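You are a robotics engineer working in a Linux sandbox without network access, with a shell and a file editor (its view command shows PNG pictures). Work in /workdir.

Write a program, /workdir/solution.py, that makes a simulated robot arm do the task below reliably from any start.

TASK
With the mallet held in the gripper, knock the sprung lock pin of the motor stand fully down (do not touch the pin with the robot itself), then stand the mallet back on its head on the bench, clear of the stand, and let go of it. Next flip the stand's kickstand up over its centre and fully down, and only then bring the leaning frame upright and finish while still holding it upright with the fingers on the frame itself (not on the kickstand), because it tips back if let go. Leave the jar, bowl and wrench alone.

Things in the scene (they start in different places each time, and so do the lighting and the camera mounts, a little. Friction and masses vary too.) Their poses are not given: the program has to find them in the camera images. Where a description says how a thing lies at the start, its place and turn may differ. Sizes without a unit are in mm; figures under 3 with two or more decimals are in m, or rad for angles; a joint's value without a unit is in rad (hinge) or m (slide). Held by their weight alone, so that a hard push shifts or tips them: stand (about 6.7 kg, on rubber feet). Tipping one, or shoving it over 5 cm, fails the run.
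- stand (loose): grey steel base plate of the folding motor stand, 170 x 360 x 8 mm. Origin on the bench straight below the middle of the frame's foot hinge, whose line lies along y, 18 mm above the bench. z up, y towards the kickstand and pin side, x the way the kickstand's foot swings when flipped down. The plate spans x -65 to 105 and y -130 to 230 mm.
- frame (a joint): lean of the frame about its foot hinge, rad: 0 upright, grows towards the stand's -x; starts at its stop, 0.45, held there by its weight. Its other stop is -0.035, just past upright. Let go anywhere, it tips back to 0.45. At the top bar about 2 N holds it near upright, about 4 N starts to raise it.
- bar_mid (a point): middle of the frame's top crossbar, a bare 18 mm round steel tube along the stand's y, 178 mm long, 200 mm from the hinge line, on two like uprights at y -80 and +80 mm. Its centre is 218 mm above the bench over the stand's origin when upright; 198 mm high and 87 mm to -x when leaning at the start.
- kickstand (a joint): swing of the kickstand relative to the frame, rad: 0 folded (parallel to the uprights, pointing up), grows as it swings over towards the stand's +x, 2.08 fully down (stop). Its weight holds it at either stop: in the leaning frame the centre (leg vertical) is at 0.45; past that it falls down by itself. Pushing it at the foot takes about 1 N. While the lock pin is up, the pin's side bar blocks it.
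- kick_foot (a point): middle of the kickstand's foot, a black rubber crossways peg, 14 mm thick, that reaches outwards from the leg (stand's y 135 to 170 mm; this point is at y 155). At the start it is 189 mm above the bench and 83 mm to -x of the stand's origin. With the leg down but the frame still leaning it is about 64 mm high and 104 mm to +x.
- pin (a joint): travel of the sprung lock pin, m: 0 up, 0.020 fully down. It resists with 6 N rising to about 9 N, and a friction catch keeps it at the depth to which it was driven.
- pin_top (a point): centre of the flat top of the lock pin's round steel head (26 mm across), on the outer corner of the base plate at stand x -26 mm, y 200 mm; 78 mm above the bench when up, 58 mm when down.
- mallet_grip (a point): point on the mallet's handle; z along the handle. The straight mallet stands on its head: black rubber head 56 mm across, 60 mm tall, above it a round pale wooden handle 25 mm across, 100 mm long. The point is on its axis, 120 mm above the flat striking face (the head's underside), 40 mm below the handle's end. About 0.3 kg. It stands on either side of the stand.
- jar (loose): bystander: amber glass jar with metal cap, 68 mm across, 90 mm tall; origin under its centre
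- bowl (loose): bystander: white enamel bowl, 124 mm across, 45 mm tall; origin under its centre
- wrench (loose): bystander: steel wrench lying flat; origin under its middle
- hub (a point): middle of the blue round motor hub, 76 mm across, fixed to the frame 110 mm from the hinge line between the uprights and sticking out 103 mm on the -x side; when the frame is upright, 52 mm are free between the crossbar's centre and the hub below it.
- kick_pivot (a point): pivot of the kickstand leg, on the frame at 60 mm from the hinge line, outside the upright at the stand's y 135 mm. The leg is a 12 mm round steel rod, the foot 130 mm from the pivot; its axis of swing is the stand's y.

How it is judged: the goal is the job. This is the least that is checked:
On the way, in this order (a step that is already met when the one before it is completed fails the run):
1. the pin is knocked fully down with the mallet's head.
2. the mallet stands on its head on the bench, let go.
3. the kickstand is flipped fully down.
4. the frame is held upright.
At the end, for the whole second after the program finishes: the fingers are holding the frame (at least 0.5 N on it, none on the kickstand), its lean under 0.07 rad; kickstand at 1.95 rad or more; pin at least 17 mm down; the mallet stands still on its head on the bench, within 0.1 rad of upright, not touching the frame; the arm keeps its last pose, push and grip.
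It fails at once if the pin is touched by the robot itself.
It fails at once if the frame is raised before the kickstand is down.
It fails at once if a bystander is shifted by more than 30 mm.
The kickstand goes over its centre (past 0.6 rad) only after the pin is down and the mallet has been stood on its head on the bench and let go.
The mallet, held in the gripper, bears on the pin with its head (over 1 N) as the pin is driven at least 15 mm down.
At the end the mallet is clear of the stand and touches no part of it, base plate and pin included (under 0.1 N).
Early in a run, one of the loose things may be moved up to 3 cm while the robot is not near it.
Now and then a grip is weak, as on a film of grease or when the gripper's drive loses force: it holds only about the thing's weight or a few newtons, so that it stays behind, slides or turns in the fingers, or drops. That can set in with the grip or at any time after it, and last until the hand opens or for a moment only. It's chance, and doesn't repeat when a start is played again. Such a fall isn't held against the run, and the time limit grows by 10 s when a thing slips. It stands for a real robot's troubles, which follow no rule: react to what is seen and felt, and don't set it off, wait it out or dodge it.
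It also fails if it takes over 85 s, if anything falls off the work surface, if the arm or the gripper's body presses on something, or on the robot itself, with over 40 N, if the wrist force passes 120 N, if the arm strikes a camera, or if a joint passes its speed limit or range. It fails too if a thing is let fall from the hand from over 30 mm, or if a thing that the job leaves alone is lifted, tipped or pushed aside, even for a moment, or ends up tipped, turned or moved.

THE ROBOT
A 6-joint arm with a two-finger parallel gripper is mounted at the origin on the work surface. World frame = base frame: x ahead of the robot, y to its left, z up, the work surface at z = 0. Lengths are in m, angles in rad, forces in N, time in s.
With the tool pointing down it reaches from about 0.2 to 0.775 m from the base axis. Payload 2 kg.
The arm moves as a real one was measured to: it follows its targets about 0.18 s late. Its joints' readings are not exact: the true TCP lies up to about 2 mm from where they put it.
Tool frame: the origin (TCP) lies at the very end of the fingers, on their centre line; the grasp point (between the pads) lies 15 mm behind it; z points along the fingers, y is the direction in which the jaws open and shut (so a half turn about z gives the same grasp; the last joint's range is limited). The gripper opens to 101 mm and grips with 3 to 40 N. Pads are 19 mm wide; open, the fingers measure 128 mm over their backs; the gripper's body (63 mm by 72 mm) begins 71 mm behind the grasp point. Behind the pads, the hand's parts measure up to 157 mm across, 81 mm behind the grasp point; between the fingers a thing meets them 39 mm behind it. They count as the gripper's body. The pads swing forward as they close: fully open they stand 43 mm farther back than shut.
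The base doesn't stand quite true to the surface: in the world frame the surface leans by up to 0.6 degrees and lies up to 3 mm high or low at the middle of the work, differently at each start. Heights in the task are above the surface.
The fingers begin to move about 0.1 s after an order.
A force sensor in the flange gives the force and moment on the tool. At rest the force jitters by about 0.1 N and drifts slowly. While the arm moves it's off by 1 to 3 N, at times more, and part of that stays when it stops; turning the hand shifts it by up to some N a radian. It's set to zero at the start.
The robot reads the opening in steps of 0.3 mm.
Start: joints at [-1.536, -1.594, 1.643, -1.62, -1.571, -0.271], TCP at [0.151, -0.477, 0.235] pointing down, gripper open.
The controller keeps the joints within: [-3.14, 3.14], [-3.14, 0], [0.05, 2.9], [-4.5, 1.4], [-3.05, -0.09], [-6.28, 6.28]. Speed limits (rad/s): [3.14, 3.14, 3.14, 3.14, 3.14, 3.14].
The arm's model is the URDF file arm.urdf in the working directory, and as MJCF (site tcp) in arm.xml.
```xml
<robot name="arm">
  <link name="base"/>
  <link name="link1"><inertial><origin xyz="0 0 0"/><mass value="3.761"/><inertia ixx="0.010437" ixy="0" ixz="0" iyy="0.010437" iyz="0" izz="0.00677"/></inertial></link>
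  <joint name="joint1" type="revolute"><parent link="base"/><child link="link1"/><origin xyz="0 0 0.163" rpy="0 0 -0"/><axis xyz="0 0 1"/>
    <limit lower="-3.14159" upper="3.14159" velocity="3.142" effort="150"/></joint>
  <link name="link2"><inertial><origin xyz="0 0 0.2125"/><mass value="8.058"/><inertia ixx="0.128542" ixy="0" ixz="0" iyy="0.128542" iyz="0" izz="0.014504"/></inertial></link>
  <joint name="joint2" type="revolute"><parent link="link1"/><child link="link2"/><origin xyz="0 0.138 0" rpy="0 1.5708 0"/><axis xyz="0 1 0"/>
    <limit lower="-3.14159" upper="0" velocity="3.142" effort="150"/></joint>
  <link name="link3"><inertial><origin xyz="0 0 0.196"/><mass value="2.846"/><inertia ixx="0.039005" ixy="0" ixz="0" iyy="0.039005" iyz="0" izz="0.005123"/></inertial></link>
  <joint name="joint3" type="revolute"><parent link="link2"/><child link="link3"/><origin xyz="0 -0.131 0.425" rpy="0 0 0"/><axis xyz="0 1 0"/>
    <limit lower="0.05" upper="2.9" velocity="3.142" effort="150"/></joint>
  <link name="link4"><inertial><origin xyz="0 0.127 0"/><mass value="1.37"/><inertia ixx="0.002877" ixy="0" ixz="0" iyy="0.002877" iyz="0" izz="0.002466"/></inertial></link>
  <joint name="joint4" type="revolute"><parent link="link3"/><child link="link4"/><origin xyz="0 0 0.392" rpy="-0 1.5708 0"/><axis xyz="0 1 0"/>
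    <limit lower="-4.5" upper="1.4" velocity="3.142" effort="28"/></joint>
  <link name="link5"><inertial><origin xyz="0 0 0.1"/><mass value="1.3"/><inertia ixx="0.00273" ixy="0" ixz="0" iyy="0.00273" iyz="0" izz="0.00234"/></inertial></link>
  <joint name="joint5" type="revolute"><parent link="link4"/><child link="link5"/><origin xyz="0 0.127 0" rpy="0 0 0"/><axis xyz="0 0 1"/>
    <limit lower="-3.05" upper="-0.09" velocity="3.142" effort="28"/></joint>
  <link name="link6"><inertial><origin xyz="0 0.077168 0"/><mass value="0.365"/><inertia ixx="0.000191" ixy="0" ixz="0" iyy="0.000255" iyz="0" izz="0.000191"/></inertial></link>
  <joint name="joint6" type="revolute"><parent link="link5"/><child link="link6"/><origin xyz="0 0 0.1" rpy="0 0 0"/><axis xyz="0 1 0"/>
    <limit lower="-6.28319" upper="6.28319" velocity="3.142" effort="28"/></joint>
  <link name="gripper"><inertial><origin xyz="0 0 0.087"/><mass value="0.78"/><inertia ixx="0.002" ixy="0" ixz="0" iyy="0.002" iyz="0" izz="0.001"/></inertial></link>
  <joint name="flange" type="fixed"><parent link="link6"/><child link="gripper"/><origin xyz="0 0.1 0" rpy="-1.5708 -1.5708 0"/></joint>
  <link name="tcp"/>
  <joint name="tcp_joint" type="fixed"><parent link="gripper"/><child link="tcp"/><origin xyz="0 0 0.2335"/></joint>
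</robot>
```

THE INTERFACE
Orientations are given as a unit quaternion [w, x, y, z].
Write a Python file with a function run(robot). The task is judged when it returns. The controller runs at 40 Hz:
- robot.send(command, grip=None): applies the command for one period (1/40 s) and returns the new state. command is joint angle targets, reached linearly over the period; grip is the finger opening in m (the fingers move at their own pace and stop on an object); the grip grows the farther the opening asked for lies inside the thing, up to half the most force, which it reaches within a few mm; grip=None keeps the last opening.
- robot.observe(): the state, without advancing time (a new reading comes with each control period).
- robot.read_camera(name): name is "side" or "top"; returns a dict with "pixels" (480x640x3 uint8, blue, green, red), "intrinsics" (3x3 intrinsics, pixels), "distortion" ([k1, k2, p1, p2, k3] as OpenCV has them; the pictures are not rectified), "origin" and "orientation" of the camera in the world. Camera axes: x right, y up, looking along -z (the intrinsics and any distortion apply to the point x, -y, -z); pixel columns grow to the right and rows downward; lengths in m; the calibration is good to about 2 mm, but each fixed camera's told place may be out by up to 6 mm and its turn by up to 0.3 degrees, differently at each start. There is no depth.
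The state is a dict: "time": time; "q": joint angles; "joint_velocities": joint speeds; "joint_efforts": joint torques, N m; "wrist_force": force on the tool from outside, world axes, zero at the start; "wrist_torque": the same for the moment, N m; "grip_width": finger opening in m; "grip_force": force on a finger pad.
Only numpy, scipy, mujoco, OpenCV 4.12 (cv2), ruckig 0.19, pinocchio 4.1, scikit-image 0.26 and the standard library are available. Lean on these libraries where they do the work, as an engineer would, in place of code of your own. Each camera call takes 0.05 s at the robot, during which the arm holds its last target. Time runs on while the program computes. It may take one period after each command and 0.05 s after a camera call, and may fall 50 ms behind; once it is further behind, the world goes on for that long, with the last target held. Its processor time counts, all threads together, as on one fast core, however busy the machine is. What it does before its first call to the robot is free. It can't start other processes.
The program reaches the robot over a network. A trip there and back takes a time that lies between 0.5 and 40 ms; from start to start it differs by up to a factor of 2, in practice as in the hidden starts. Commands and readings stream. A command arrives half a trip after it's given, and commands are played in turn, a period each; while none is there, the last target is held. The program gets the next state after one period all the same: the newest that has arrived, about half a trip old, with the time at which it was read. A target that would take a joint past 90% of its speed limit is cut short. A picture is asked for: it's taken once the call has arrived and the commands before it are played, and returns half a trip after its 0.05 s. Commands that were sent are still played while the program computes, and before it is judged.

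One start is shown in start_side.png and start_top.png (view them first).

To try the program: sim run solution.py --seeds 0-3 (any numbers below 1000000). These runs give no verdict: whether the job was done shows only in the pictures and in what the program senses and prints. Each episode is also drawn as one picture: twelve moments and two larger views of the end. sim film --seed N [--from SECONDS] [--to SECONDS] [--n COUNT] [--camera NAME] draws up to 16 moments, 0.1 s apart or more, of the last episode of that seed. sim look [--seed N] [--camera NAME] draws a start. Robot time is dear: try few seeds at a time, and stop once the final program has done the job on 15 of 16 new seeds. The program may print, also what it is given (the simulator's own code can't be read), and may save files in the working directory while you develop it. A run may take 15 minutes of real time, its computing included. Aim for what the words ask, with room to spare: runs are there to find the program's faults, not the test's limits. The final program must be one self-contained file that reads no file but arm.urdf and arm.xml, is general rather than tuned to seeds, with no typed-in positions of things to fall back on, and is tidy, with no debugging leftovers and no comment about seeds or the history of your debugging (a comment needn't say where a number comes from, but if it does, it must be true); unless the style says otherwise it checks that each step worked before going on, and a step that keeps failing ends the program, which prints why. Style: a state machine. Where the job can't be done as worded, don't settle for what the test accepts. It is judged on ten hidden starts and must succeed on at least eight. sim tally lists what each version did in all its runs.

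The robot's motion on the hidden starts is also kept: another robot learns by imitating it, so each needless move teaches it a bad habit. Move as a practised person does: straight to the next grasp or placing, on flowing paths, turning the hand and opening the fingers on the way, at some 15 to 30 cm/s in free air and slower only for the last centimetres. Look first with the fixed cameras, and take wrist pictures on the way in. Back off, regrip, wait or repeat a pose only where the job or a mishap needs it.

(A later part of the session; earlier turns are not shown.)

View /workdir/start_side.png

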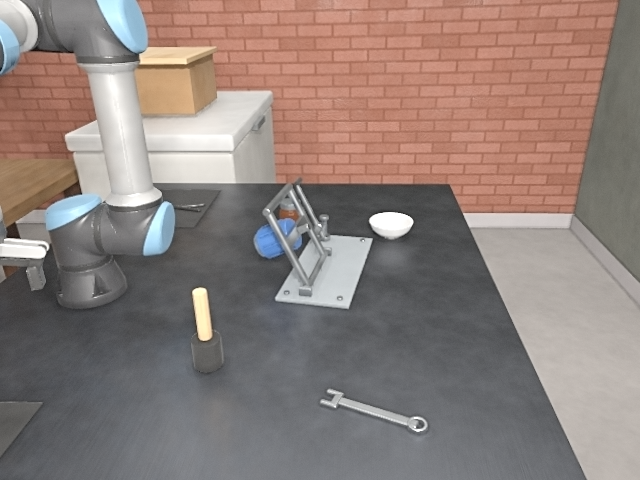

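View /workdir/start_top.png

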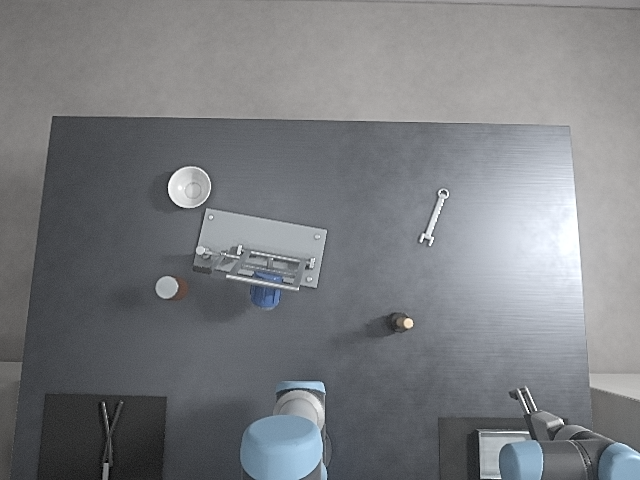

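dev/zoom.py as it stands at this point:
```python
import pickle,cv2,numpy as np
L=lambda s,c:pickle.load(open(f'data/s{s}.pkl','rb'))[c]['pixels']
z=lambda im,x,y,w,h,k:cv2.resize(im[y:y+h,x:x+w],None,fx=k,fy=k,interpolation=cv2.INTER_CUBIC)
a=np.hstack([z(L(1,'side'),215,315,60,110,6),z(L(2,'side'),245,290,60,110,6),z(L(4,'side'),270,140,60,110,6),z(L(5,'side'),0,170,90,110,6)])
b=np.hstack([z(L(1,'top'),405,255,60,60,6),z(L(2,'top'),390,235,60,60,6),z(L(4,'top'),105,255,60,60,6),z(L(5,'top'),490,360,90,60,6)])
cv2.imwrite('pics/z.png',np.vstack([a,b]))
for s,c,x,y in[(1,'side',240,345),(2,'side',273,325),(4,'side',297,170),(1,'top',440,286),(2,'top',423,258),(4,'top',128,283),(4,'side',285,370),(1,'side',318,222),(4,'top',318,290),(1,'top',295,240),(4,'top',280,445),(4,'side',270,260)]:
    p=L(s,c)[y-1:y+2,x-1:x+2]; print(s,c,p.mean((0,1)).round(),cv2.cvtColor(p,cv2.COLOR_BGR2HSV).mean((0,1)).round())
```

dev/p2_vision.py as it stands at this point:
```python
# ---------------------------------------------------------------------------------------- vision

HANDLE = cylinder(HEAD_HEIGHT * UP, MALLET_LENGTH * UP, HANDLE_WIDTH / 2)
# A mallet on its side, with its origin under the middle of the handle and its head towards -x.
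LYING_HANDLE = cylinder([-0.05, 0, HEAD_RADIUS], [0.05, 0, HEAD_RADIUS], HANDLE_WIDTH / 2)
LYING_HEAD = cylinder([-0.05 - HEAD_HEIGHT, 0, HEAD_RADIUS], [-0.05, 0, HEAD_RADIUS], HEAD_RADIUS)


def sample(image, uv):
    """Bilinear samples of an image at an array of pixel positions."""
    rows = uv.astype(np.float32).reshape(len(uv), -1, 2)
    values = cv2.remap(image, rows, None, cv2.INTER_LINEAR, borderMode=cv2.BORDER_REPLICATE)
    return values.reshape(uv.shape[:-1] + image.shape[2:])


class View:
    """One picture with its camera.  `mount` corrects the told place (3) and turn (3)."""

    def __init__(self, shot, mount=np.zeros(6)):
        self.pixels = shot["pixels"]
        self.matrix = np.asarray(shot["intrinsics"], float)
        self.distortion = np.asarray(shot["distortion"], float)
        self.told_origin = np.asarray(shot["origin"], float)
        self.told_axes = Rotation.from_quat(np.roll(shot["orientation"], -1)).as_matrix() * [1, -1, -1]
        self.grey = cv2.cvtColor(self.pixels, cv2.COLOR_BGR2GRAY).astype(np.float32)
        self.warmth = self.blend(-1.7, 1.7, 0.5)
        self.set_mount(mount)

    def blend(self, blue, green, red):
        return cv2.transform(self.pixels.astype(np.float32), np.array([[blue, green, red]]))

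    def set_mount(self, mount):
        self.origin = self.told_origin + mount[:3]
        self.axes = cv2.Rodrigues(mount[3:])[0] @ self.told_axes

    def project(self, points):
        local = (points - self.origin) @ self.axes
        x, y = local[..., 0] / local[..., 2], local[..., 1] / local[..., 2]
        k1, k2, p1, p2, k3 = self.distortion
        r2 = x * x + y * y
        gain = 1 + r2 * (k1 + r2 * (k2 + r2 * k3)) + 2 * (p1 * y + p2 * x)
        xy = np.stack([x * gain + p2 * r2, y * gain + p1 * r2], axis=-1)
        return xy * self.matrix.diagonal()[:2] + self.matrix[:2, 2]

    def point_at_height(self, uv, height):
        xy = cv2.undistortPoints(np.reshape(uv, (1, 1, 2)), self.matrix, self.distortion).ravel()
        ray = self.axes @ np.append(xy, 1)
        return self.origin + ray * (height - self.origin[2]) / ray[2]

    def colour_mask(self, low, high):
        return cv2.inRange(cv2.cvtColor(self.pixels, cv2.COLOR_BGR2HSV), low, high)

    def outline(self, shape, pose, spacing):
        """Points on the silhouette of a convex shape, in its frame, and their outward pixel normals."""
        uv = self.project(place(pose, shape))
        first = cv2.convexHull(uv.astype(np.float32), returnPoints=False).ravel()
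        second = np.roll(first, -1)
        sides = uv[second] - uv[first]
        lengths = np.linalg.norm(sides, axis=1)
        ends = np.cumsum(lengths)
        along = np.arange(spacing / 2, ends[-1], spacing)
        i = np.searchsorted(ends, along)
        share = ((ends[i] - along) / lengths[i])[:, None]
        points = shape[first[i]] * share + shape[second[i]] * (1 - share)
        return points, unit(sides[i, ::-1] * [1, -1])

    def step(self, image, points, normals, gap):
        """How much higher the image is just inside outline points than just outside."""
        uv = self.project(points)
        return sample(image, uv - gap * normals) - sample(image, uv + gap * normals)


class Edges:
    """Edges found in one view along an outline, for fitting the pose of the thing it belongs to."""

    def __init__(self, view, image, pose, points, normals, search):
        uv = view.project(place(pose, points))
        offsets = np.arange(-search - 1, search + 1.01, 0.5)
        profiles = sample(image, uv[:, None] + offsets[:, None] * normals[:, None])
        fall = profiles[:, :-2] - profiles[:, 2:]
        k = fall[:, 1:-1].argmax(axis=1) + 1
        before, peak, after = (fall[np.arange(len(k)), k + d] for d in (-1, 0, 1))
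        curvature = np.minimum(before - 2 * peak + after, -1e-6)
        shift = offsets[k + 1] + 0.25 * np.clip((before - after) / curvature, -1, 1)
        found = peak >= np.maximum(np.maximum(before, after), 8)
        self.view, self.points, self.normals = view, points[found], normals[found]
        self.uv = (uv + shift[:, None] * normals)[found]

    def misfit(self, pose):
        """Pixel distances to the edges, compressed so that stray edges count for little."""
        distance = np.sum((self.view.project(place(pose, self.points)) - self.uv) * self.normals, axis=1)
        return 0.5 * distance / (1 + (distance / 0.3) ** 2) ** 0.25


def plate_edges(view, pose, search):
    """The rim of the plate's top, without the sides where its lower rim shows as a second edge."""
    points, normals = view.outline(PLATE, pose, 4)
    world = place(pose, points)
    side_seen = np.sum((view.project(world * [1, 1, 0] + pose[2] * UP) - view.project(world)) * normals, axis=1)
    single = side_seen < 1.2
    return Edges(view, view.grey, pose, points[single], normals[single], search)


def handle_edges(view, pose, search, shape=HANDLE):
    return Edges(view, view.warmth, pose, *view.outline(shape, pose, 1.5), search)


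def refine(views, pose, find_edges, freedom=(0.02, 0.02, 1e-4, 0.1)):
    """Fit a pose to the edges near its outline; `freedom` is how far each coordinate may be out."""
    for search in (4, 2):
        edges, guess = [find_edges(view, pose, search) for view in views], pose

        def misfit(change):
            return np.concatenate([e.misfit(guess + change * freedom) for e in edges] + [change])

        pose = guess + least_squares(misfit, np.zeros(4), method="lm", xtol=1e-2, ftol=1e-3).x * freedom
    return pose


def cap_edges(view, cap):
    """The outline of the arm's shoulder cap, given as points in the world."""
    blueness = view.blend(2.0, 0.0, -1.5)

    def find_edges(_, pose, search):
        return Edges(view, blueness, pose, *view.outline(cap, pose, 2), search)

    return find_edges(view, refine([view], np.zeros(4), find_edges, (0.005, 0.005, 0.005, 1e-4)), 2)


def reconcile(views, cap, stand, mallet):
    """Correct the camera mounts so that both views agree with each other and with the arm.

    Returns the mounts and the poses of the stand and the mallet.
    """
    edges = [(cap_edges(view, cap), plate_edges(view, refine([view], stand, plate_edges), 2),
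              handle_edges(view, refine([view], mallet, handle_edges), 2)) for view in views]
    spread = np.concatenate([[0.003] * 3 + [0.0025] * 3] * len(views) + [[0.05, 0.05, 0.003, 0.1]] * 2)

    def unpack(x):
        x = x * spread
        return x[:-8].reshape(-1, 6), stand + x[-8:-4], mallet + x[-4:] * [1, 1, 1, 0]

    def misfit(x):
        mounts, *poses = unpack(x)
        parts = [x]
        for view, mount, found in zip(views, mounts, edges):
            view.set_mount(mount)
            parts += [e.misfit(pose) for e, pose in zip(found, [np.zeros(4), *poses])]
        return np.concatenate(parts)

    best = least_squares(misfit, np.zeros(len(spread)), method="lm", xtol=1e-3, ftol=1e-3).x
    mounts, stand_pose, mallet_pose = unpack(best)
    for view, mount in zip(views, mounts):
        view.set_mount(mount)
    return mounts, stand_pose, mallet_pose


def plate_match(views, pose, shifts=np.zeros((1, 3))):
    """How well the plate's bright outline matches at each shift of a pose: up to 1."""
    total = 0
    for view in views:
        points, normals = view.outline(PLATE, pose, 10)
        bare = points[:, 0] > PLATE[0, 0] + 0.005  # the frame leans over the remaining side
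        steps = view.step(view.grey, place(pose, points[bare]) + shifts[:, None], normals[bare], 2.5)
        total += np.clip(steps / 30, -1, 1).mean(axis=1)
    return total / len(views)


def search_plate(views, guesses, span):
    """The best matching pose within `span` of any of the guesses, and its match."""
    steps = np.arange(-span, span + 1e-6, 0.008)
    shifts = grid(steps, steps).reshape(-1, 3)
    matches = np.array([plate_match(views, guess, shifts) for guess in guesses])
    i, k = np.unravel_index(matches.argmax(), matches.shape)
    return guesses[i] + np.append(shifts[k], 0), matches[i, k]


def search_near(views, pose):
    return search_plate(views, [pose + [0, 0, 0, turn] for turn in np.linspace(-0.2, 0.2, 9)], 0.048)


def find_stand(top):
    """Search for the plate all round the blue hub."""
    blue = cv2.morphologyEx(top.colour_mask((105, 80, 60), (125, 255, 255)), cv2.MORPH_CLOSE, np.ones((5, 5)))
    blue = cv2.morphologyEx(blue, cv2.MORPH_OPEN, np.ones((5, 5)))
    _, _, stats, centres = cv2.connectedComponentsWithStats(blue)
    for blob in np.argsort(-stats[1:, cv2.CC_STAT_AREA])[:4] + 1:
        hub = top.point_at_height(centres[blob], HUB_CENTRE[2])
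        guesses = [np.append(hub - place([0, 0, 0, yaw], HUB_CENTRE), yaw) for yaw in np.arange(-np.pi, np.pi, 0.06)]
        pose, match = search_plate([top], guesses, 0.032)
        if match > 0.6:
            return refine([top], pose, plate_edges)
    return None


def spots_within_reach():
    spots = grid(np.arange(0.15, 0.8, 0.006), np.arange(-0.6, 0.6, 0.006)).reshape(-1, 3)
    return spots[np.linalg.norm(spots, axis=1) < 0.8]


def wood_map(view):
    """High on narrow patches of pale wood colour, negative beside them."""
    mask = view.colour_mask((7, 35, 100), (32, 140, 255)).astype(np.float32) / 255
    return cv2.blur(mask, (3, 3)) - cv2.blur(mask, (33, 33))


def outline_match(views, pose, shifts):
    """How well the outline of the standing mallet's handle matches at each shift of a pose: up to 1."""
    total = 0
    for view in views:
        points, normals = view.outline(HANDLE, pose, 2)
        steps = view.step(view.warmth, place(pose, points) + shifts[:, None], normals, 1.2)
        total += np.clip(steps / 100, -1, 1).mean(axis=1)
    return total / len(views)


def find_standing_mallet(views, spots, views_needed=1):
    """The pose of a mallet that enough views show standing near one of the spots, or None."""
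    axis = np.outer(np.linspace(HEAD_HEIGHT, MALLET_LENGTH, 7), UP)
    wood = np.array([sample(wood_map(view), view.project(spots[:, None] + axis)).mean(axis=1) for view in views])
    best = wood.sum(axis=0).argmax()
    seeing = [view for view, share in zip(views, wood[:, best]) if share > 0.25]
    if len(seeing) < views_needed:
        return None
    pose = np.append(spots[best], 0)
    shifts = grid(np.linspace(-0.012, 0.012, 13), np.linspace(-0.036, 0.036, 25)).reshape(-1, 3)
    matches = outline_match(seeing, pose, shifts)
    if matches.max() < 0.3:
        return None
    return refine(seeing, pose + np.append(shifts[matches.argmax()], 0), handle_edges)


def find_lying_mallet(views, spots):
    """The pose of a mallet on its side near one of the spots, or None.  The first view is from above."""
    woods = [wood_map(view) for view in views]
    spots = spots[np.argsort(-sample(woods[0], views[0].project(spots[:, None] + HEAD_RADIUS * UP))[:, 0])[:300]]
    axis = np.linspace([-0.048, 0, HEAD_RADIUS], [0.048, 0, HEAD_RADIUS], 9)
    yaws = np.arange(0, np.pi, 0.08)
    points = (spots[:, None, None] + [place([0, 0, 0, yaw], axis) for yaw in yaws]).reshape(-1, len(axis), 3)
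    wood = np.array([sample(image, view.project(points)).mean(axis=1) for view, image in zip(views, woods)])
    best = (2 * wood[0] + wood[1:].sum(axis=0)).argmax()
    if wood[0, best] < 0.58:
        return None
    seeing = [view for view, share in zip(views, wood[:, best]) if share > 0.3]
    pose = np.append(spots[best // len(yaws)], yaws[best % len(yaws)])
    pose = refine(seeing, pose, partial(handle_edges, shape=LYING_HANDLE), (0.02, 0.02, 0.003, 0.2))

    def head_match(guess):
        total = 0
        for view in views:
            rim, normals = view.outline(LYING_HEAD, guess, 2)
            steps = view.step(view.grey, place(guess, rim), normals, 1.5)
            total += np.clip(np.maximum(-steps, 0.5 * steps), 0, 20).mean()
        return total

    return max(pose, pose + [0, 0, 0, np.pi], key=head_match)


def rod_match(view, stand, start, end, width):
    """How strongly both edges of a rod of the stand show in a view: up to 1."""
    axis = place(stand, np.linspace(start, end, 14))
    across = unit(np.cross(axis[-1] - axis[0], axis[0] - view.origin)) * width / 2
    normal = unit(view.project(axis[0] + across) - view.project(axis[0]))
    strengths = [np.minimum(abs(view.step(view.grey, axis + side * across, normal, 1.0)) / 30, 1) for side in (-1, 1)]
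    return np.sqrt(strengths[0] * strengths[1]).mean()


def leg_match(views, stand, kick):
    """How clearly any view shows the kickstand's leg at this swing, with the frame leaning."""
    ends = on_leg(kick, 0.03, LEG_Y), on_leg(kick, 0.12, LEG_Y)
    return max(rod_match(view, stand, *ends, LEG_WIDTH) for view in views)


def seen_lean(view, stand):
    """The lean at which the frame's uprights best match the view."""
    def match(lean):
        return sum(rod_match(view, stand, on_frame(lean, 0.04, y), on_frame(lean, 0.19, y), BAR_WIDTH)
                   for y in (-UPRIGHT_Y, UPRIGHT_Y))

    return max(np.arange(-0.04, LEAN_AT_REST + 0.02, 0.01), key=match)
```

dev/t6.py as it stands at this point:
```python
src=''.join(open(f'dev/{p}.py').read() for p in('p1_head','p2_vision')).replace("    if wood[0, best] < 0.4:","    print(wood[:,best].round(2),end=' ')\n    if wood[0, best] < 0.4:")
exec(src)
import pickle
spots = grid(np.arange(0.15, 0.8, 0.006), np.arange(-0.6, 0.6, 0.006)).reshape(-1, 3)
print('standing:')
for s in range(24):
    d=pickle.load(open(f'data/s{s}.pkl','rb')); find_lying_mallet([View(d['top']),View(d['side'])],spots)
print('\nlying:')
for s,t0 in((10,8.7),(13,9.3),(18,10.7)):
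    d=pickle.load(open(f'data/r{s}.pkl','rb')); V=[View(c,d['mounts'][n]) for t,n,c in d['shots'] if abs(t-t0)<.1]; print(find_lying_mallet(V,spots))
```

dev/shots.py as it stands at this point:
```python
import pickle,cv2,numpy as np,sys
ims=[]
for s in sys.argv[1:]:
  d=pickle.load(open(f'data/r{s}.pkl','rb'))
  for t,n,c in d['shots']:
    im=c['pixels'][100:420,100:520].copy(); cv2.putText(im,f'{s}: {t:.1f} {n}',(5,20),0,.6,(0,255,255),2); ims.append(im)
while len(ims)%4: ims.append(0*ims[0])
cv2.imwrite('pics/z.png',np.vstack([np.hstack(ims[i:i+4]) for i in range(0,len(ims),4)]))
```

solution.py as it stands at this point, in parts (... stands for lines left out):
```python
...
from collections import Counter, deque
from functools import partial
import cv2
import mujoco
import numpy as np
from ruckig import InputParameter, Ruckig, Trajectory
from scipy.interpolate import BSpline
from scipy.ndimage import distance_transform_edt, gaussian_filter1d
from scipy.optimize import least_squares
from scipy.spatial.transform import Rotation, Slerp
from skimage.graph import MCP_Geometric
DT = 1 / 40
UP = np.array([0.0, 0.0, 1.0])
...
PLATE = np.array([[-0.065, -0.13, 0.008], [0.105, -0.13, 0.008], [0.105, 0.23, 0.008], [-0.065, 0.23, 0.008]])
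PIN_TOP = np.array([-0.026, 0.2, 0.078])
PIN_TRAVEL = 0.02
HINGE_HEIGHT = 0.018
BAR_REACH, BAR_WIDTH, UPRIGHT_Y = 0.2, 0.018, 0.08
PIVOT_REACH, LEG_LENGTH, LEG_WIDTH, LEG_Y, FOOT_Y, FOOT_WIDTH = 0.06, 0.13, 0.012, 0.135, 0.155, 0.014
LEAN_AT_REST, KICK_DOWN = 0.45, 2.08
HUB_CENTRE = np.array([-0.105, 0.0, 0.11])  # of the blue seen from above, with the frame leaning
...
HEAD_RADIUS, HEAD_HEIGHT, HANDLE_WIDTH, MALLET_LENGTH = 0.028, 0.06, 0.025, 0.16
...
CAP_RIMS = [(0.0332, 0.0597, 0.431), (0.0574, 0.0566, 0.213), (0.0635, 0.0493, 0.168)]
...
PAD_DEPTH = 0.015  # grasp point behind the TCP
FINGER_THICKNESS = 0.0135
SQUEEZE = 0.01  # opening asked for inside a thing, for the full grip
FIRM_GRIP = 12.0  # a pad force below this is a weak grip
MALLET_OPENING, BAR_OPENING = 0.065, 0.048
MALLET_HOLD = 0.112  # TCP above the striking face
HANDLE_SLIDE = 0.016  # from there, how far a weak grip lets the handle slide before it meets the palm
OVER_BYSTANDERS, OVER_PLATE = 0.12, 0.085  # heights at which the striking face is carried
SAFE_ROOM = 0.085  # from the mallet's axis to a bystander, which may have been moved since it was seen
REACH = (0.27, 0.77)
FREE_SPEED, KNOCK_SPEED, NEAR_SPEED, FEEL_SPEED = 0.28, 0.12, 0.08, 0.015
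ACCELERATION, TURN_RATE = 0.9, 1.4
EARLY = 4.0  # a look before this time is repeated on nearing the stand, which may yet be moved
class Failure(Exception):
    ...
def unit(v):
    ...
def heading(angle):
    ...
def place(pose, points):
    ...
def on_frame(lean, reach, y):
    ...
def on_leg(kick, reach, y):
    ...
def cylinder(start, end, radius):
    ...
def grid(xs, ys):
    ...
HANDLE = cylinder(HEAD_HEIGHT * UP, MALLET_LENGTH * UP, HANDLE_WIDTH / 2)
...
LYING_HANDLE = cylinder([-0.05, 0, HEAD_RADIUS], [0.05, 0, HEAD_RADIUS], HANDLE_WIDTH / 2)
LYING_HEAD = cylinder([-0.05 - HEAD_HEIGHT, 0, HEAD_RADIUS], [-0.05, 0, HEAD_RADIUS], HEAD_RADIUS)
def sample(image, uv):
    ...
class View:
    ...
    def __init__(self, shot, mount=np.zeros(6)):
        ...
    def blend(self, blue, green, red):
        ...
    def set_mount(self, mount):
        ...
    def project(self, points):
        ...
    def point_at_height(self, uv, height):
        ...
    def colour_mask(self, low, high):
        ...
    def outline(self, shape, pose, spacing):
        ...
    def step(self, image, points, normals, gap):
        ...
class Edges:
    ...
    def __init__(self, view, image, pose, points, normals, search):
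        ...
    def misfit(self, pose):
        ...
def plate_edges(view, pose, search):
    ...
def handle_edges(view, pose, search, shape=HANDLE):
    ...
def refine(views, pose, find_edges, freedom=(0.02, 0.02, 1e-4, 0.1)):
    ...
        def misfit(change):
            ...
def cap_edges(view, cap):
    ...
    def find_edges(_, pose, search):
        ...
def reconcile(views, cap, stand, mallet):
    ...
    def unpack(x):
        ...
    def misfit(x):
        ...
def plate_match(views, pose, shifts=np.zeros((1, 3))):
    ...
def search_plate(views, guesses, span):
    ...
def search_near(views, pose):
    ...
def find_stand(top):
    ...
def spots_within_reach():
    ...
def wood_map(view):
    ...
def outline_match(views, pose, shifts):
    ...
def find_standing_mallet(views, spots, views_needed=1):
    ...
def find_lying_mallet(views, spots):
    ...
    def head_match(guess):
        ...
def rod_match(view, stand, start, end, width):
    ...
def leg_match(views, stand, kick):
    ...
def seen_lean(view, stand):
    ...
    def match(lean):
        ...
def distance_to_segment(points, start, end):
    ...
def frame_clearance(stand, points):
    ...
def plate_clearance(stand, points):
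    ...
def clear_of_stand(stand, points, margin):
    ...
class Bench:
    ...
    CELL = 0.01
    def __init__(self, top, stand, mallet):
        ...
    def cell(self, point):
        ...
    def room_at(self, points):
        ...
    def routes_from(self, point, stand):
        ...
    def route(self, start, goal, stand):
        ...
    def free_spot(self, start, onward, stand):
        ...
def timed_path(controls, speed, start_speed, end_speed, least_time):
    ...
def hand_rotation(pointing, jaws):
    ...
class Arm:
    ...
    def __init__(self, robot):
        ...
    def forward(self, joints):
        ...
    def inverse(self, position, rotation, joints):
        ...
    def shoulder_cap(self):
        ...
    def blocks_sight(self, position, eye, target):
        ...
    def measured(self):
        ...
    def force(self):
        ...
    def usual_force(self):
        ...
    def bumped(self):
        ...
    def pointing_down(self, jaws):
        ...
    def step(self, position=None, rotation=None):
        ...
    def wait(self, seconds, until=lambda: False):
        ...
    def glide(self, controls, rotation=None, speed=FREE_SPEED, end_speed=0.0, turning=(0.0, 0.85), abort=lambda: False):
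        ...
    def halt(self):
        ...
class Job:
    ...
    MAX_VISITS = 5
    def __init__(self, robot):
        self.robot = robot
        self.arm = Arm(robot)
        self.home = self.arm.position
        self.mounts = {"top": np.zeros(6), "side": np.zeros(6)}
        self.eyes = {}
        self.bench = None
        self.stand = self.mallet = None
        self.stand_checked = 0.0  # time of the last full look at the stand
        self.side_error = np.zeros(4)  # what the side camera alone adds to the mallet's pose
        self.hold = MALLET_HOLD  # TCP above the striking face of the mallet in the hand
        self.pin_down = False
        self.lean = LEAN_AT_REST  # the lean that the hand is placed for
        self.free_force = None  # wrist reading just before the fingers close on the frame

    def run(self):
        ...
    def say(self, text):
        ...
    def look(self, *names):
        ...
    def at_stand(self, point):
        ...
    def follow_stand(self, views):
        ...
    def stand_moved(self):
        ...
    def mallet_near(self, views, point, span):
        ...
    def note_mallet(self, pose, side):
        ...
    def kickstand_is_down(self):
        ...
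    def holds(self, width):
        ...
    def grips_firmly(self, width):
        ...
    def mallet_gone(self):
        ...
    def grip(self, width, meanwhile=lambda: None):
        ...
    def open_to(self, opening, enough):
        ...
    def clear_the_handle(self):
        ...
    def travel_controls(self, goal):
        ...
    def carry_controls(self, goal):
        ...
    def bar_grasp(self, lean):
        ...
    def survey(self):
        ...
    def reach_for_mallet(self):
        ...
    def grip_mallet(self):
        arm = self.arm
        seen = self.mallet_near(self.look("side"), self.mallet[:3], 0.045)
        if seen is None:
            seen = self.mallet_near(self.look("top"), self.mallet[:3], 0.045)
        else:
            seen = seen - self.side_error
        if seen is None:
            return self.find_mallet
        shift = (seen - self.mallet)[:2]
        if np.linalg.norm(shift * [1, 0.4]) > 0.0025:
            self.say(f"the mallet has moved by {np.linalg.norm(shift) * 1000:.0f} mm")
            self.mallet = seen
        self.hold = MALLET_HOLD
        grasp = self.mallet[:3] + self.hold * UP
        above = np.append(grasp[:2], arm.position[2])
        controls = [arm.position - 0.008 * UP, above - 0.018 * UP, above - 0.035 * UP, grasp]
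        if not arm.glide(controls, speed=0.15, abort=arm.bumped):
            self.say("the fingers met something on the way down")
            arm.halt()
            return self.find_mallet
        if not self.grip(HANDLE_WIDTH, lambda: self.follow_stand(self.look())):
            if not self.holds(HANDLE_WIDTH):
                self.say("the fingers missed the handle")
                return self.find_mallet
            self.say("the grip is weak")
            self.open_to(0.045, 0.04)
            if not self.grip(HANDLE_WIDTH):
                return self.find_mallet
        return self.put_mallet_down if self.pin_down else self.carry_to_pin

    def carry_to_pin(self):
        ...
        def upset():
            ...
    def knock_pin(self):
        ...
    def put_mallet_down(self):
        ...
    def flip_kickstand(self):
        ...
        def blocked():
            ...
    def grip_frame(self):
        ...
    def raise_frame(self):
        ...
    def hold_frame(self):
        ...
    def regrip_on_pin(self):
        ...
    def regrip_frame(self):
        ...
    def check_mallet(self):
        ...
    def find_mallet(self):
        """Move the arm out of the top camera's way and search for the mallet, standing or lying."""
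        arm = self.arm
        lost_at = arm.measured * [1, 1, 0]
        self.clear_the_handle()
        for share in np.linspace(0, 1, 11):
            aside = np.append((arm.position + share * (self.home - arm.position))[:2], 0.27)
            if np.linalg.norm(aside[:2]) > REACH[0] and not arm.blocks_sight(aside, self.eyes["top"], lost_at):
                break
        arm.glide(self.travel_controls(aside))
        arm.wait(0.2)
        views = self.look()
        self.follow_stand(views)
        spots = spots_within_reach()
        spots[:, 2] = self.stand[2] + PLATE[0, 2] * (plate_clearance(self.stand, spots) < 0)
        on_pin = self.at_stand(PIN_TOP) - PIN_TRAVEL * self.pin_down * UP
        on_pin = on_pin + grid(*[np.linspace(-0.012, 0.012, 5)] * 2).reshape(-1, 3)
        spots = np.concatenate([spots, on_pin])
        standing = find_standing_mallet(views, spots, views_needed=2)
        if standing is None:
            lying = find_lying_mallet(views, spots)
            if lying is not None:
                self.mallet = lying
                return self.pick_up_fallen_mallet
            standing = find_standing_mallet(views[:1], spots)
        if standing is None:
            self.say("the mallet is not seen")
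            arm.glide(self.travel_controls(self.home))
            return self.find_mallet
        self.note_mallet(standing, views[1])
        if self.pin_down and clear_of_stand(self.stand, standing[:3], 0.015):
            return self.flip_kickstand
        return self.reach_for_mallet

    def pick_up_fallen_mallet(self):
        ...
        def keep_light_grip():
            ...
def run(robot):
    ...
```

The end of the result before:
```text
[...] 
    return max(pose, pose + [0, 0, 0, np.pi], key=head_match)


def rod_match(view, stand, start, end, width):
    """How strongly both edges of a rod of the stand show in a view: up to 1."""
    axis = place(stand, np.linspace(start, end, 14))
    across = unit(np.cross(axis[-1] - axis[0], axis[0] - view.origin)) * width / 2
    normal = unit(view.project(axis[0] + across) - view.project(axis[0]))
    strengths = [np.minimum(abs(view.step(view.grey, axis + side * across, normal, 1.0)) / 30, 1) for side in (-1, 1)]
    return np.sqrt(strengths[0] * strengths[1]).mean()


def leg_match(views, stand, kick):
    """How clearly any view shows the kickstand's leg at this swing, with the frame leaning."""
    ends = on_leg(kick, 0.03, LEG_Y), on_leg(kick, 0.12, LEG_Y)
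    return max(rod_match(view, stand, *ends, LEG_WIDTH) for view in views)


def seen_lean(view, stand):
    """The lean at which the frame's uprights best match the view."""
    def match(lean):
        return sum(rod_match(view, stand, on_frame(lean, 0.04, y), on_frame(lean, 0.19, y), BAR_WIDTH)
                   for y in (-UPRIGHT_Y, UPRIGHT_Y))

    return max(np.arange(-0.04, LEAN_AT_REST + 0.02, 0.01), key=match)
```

```bash
cd /workdir; python - <<'E'
p='dev/p4_job.py'; s=open(p).read()
s=s.replace('''        if seen is None:
            return self.find_mallet
        shift = (seen - self.mallet)[:2]
        if''','''        if seen is None and not self.mallet_found_again:
            return self.find_mallet
        self.mallet_found_again = False
        shift = np.zeros(2) if seen is None else (seen - self.mallet)[:2]
        if''')
s=s.replace('''        self.note_mallet(standing, views[1])
''','''        self.note_mallet(standing, views[1])
        self.mallet_found_again = True
''')
s=s.replace('''        self.hold = MALLET_HOLD  # TCP above''','''        self.mallet_found_again = False  # if so, its pose is trusted even if it is hidden on the way in
        self.hold = MALLET_HOLD  # TCP above''')
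open(p,'w').write(s)
E
cat dev/p1_head.py dev/p2_vision.py dev/p3_motion.py dev/p4_job.py | sed -e :a -e '/^\n*$/{$d;N;ba' -e '}' > solution.py; awk 'length>120{print FNR}' solution.py
cat > dev/ends.py <<'E'
import cv2,glob,sys,numpy as np,os
ims=[]
for s in sys.argv[1:]:
    f=max(glob.glob(f'pics/film_*_{s}.png'),key=os.path.getmtime); im=cv2.imread(f)
    a=np.hstack([im[780:1030,70:500],im[800:1050,780:1080]]); cv2.putText(a,s,(4,20),0,.7,(0,255,255),2); ims.append(cv2.resize(a,None,fx=1.25,fy=1.25,interpolation=cv2.INTER_CUBIC))
cv2.imwrite('pics/z.png',np.vstack([np.hstack(ims[i:i+2]) for i in range(0,len(ims),2)]))
E
sim run solution.py --seeds 100-107 | grep -vE 'printed|drawn| s  (survey|reach_for_mallet|grip_mallet|carry_to_pin|knock_pin|put_mallet_down|flip_kickstand|grip_frame|raise_frame|hold_frame)$'; python dev/ends.py $(seq 100 107)
```

View /workdir/pics/z.png

```text
seed 100: ran (16.32 s, 0.07 s of it while the program computed)
  peaks (forces smoothed over 0.04 s; joint_speed as a share of its limit): {'wrist_N': 23.12, 'joint_speed': 0.68}
      2.8 s  the stand has moved by 21 mm
      7.2 s  the pin is at its stop after 17 mm under load
     15.0 s  the frame is held at a lean of 0.01 rad
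    done
seed 101: ran (22.25 s, 0.09 s of it while the program computed)
  peaks (forces smoothed over 0.04 s; joint_speed as a share of its limit): {'wrist_N': 22.32, 'joint_speed': 0.65}
      4.0 s  the fingers missed the handle
      4.0 s  find_mallet
     13.0 s  the pin is at its stop after 16 mm under load
     20.9 s  the frame is held at a lean of 0.02 rad
    done
seed 102: ran (21.71 s, 0.09 s of it while the program computed)
  peaks (forces smoothed over 0.04 s; joint_speed as a share of its limit): {'wrist_N': 23.61, 'joint_speed': 0.63}
      3.9 s  the fingers missed the handle
      3.9 s  find_mallet
     12.6 s  the pin is at its stop after 17 mm under load
     20.4 s  the frame is held at a lean of 0.00 rad
    done
seed 103: ran (20.57 s, 0.11 s of it while the program computed)
  peaks (forces smoothed over 0.04 s; joint_speed as a share of its limit): {'wrist_N': 22.01, 'joint_speed': 0.66}
      5.0 s  the stand has moved by 26 mm
      6.0 s  the mallet slipped out
      6.0 s  check_mallet
     11.3 s  the pin is at its stop after 16 mm under load
     19.3 s  the frame is held at a lean of 0.01 rad
    done
seed 104: ran (17.05 s, 0.07 s of it while the program computed)
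  peaks (forces smoothed over 0.04 s; joint_speed as a share of its limit): {'wrist_N': 22.67, 'joint_speed': 0.69}
      4.8 s  the stand has moved by 22 mm
      7.9 s  the pin is at its stop after 17 mm under load
     15.7 s  the frame is held at a lean of 0.03 rad
    done
seed 105: ran (16.19 s, 0.1 s of it while the program computed)
  peaks (forces smoothed over 0.04 s; joint_speed as a share of its limit): {'wrist_N': 22.06, 'joint_speed': 0.66}
      4.6 s  the stand has moved by 17 mm
      7.0 s  the pin is at its stop after 17 mm under load
     14.9 s  the frame is held at a lean of 0.01 rad
    done
seed 106: ran (16.73 s, 0.09 s of it while the program computed)
  peaks (forces smoothed over 0.04 s; joint_speed as a share of its limit): {'wrist_N': 23.66, 'joint_speed': 0.65}
      6.0 s  the stand has moved by 24 mm
      7.5 s  the pin is at its stop after 19 mm under load
     15.4 s  the frame is held at a lean of 0.01 rad
    done
seed 107: ran (16.33 s, 0.09 s of it while the program computed)
  peaks (forces smoothed over 0.04 s; joint_speed as a share of its limit): {'wrist_N': 22.03, 'joint_speed': 0.67}
      3.5 s  the mallet has moved by 20 mm
      7.0 s  the pin is at its stop after 17 mm under load
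     15.0 s  the frame is held at a lean of 0.00 rad
    done
8 run
```

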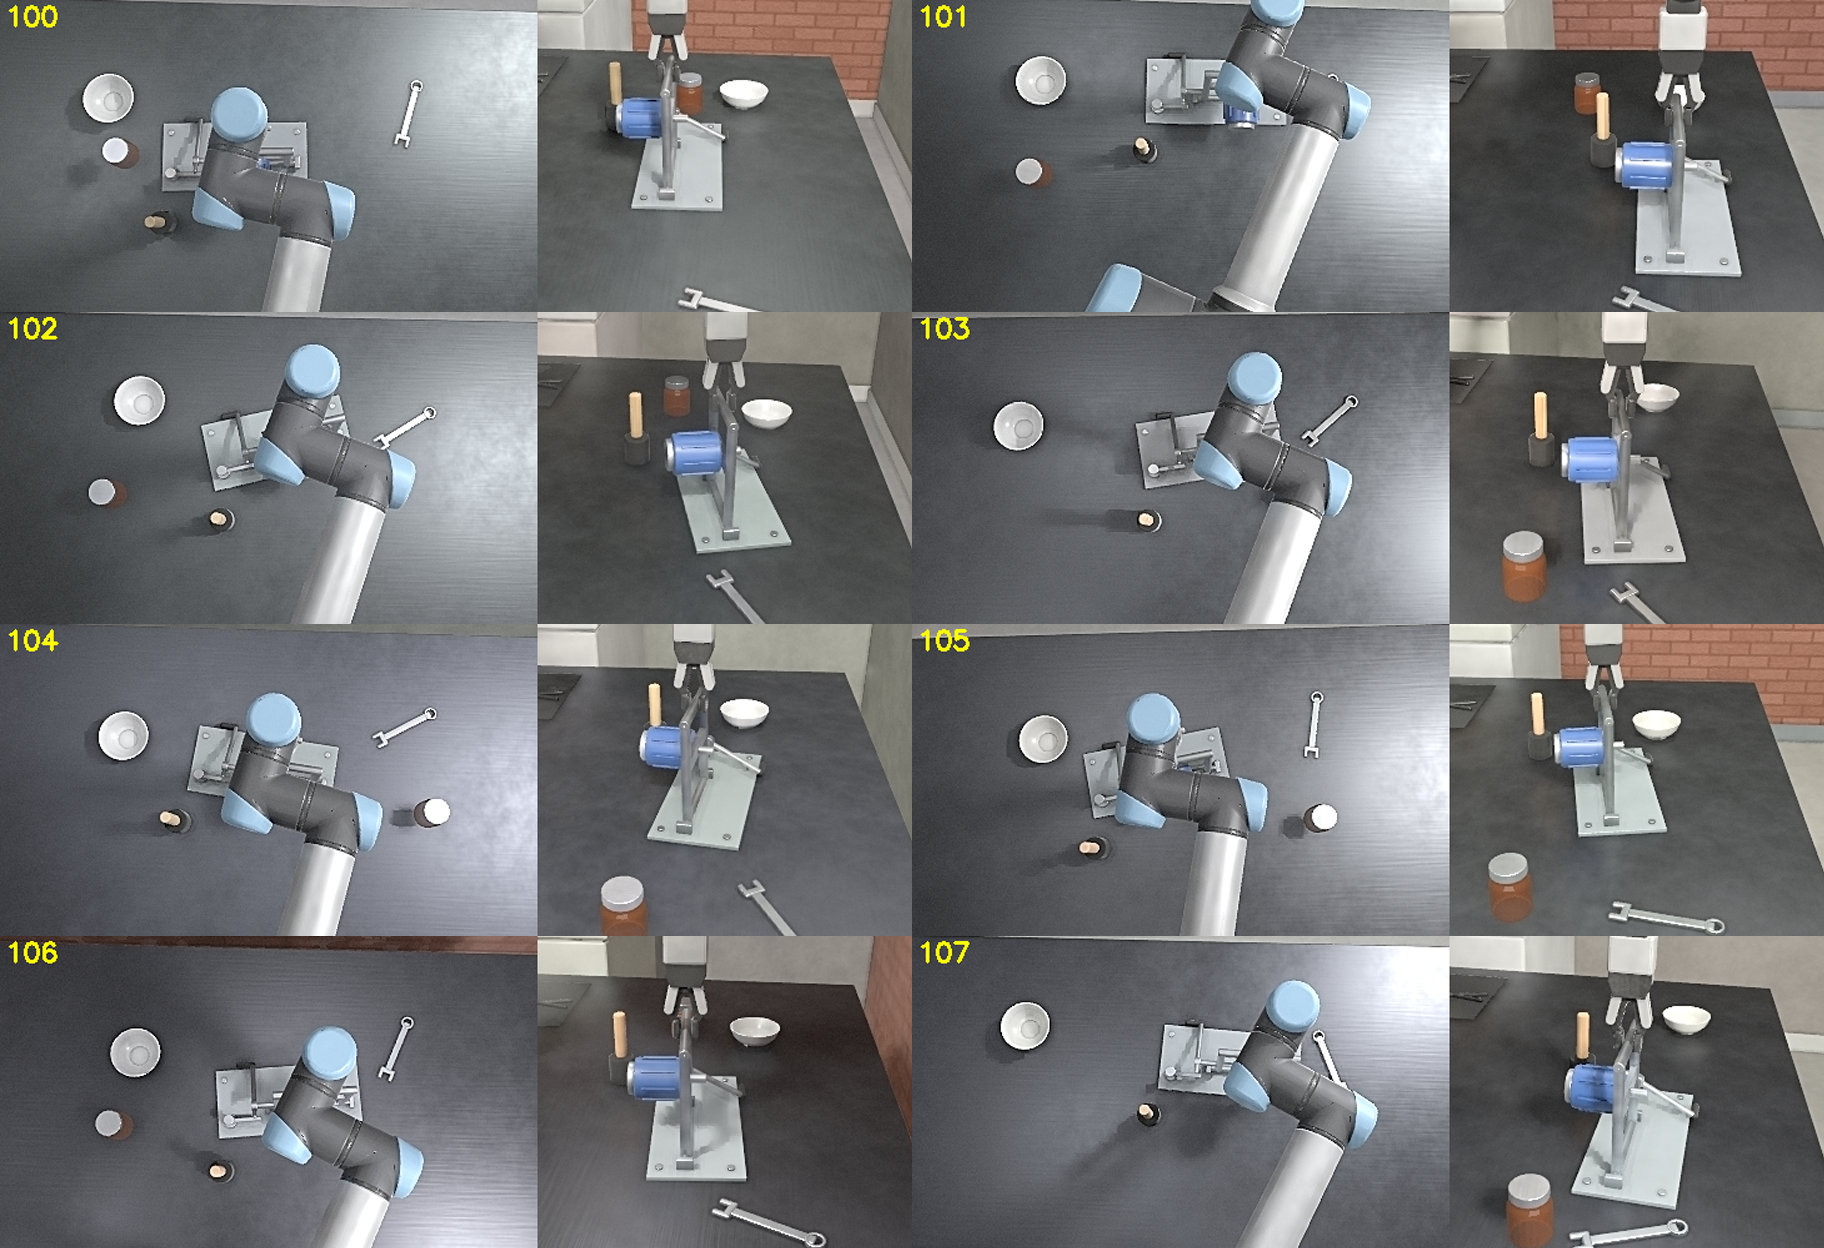

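```bash
cd /workdir; sim film --seed 101 --from 1.4 --to 3.6 --n 12;  sim film --seed 102 --from 1.3 --to 3.5 --n 12; sim film --seed 106 --from 1.8 --to 6.2 --n 12 --camera top
```

```text
picture: /workdir/pics/part_3_101.png
picture: /workdir/pics/part_4_102.png
picture: /workdir/pics/part_5_106.png
```

View /workdir/pics/part_3_101.png

View /workdir/pics/part_4_102.png

View /workdir/pics/part_5_106.png

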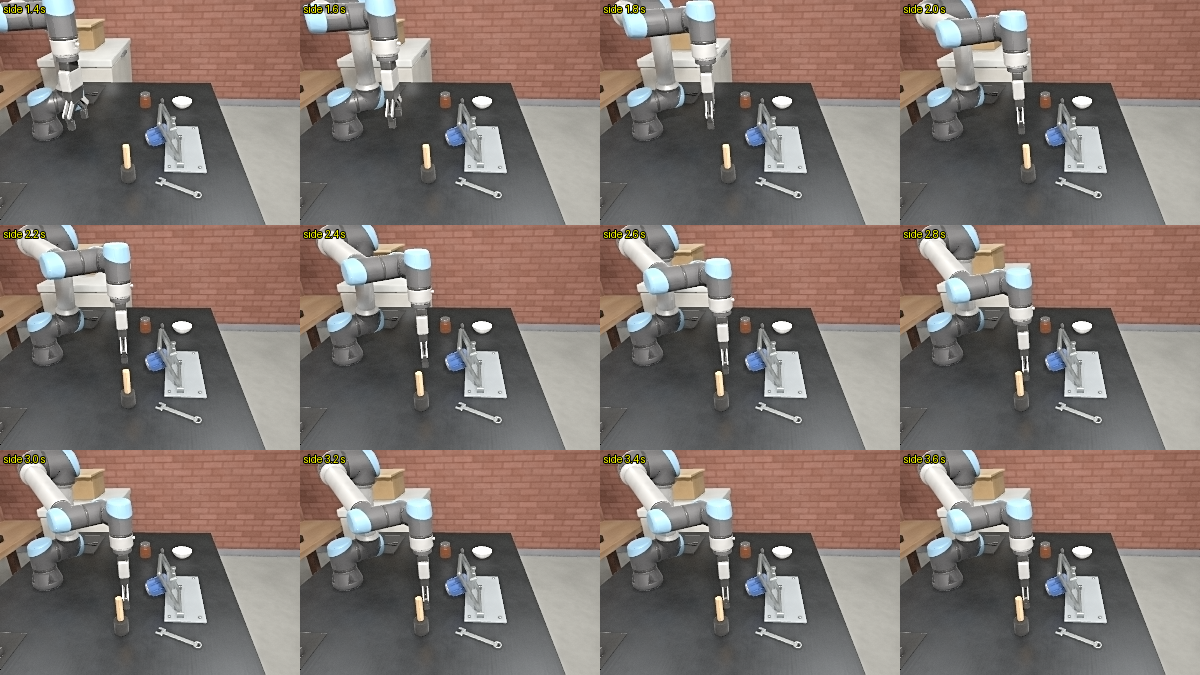

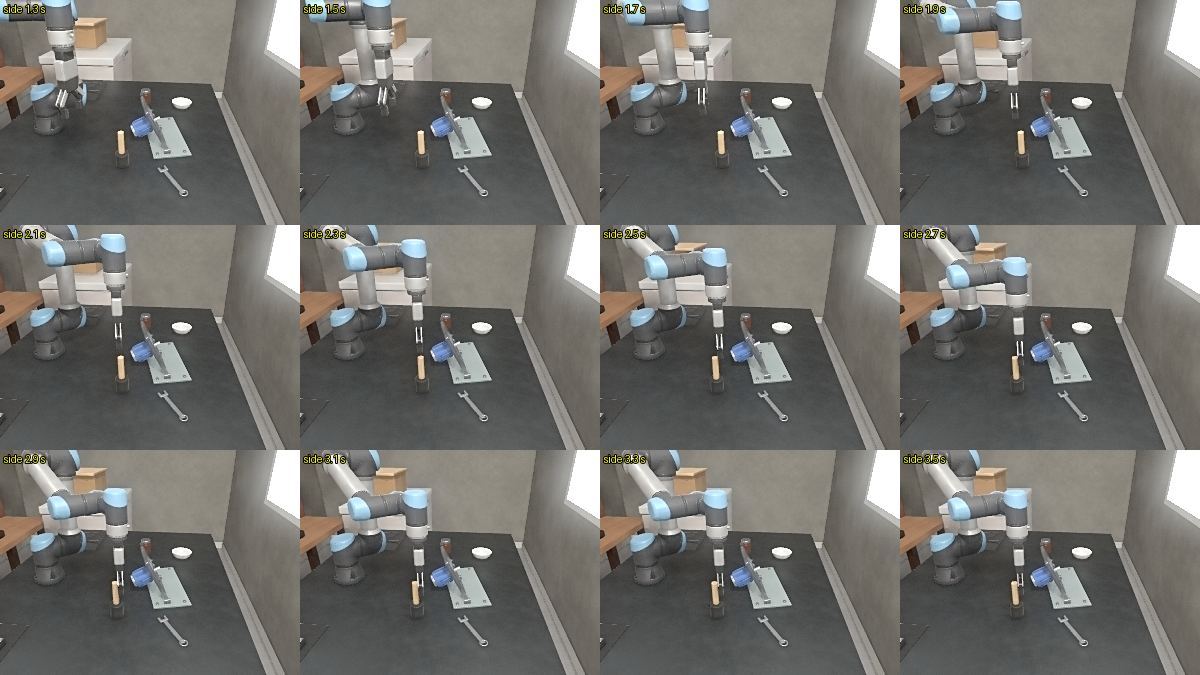

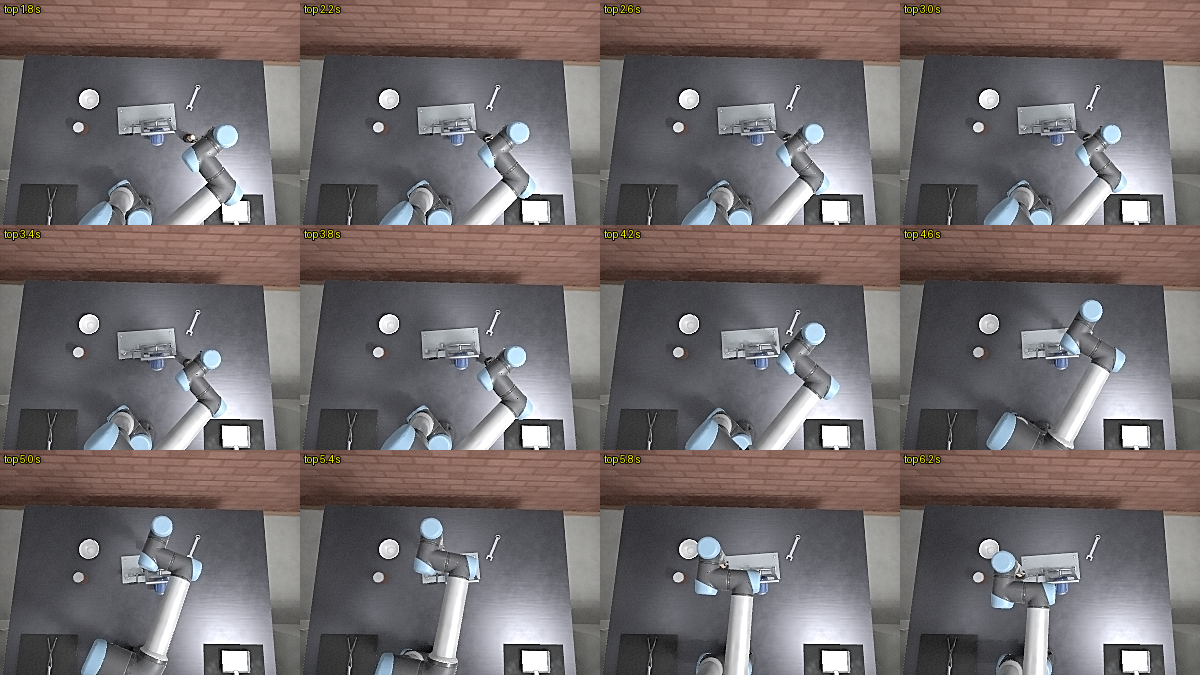

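```bash
cd /workdir; python - <<'E'
p='dev/p2_vision.py'; s=open(p).read()
s=s.replace('''def outline_match(views, pose, shifts):
    """How well the outline of the standing mallet's handle matches at each shift of a pose: up to 1."""
    total = 0
    for view in views:
        points, normals = view.outline(HANDLE, pose, 2)
''','''def outline_match(views, pose, shifts, below):
    """How well the outline of the standing mallet's handle matches at each shift of a pose: up to 1."""
    total = 0
    for view in views:
        points, normals = view.outline(HANDLE, pose, 2, below)
''')
s=s.replace('''def find_standing_mallet(views, spots, views_needed=1):
    """The pose of a mallet that enough views show standing near one of the spots, or None."""
    axis = np.outer(np.linspace(HEAD_HEIGHT, MALLET_LENGTH, 7), UP)''','''def find_standing_mallet(views, spots, views_needed=1, below=np.inf):
    """The pose of a mallet that enough views show standing near one of the spots, or None.

    Only the part of the handle `below` a height is looked for.
    """
    axis = np.outer(np.linspace(HEAD_HEIGHT, min(below, MALLET_LENGTH), 7), UP)''')
s=s.replace("outline_match(seeing, pose, shifts)","outline_match(seeing, pose, shifts, below)")
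s=s.replace("np.append(shifts[matches.argmax()], 0), handle_edges)","np.append(shifts[matches.argmax()], 0), partial(handle_edges, below=below))")
s=s.replace('''def handle_edges(view, pose, search, shape=HANDLE):
    return Edges(view, view.warmth, pose, *view.outline(shape, pose, 1.5), search)''','''def handle_edges(view, pose, search, shape=HANDLE, below=np.inf):
    return Edges(view, view.warmth, pose, *view.outline(shape, pose, 1.5, below), search)''')
s=s.replace("def outline(self, shape, pose, spacing):","def outline(self, shape, pose, spacing, below=np.inf):")
s=s.replace('''        return points, unit(sides[i, ::-1] * [1, -1])''','''        kept = points[:, 2] < below
        return points[kept], unit(sides[i[kept], ::-1] * [1, -1])''')
open(p,'w').write(s)
E
cat > dev/t7.py <<'E'
exec(''.join(open(f'dev/{p}.py').read() for p in('p1_head','p2_vision')))
import pickle
rng=np.random.default_rng(0); st=np.arange(-.045,.045,.005); G=grid(st,st).reshape(-1,3)
for s in range(23):
    d=pickle.load(open(f'data/r{s}.pkl','rb')); mk=lambda k:View(d['shots'][k][2],d['mounts'][d['shots'][k][1]])
    m0=find_standing_mallet([mk(0),mk(1)],spots_within_reach()); a=find_standing_mallet([mk(2)],G+m0[:3]); out=[]
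    for k in(2,4):
        for _ in range(2):
            b=find_standing_mallet([mk(k)],G+a[:3]+rng.uniform(-.02,.02,3)*[1,1,0],below=.1); out.append(None if b is None else ((b-a)[:2]*1e3).round(1).tolist())
    print(s,'y %.2f'%a[1],d['shots'][4][1],out)
E
python dev/t7.py
```

```text
0 y 0.41 side [[-0.4, 2.2], [-0.4, 2.2], [-0.5, 2.5], [-0.4, 2.1]]
1 y -0.37 side [[-1.3, 2.9], [-1.3, 2.9], [-1.3, 2.8], [-1.3, 2.9]]
2 y -0.28 side [[-0.3, 2.7], [-0.3, 2.6], [-0.4, 2.6], [-0.3, 2.6]]
3 y 0.39 side [[-0.3, 4.0], [-0.3, 4.1], [-0.4, 4.1], [-0.3, 4.1]]
4 y 0.48 side [[-0.6, 3.0], [-0.6, 3.1], [-0.5, 2.7], [-0.5, 2.7]]
5 y 0.42 side [[-0.7, 3.2], [-0.6, 3.3], [-0.6, 3.6], [-0.6, 3.4]]
6 y 0.39 side [[-0.5, 3.6], [-0.5, 3.7], [-0.6, 3.9], [-0.6, 3.8]]
7 y -0.24 side [[-0.1, 1.3], [-0.1, 1.3], [-0.1, 1.4], [-0.1, 1.4]]
8 y 0.27 side [[-1.1, 3.6], [-1.1, 3.6], [-1.1, 3.7], [-1.2, 3.7]]
9 y 0.25 side [[-1.0, 2.3], [-1.0, 2.2], [-1.0, 2.0], [-1.1, 2.3]]
10 y 0.38 side [[-1.2, 3.9], [-1.2, 3.7], [-1.1, 3.6], [-1.1, 3.6]]
11 y 0.35 side [[-0.6, 2.4], [-0.6, 2.1], [-0.7, 2.4], [-0.7, 2.4]]
12 y -0.37 side [[0.5, 2.2], [0.4, 2.2], [0.5, 2.3], [0.5, 2.3]]
13 y 0.45 side [[-0.5, 2.1], [-0.5, 2.1], [-0.5, 2.2], [-0.5, 1.7]]
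14 y 0.32 side [[-8.5, 71.7], [-8.2, 69.9], [-10.6, 96.5], [-10.3, 95.6]]
15 y 0.26 side [[-0.2, 2.8], [-0.2, 2.3], [-0.2, 2.7], [-0.6, 2.5]]
16 y 0.41 side [[-0.3, 2.5], [-0.2, 2.0], [-0.6, 2.7], [-0.9, 3.4]]
17 y -0.42 side [[-0.4, 1.0], [-0.4, 0.9], [-0.4, 1.0], [-0.4, 0.8]]
18 y 0.29 side [[1.0, 1.7], [0.9, 1.9], [1.1, 2.1], [1.1, 1.8]]
19 y -0.19 side [[0.4, 1.5], [0.3, 1.5], [0.6, 1.5], [0.6, 1.5]]
20 y -0.22 side [[-0.2, 1.6], [-0.2, 1.7], [-0.3, 1.7], [-0.2, 1.6]]
21 y 0.24 side [[-0.6, 2.6], [-0.6, 2.8], [-0.6, 2.6], [-0.6, 2.7]]
22 y -0.32 side [[-0.3, 0.7], [-0.3, 0.7], [-0.3, 0.7], [-0.3, 0.7]]
```

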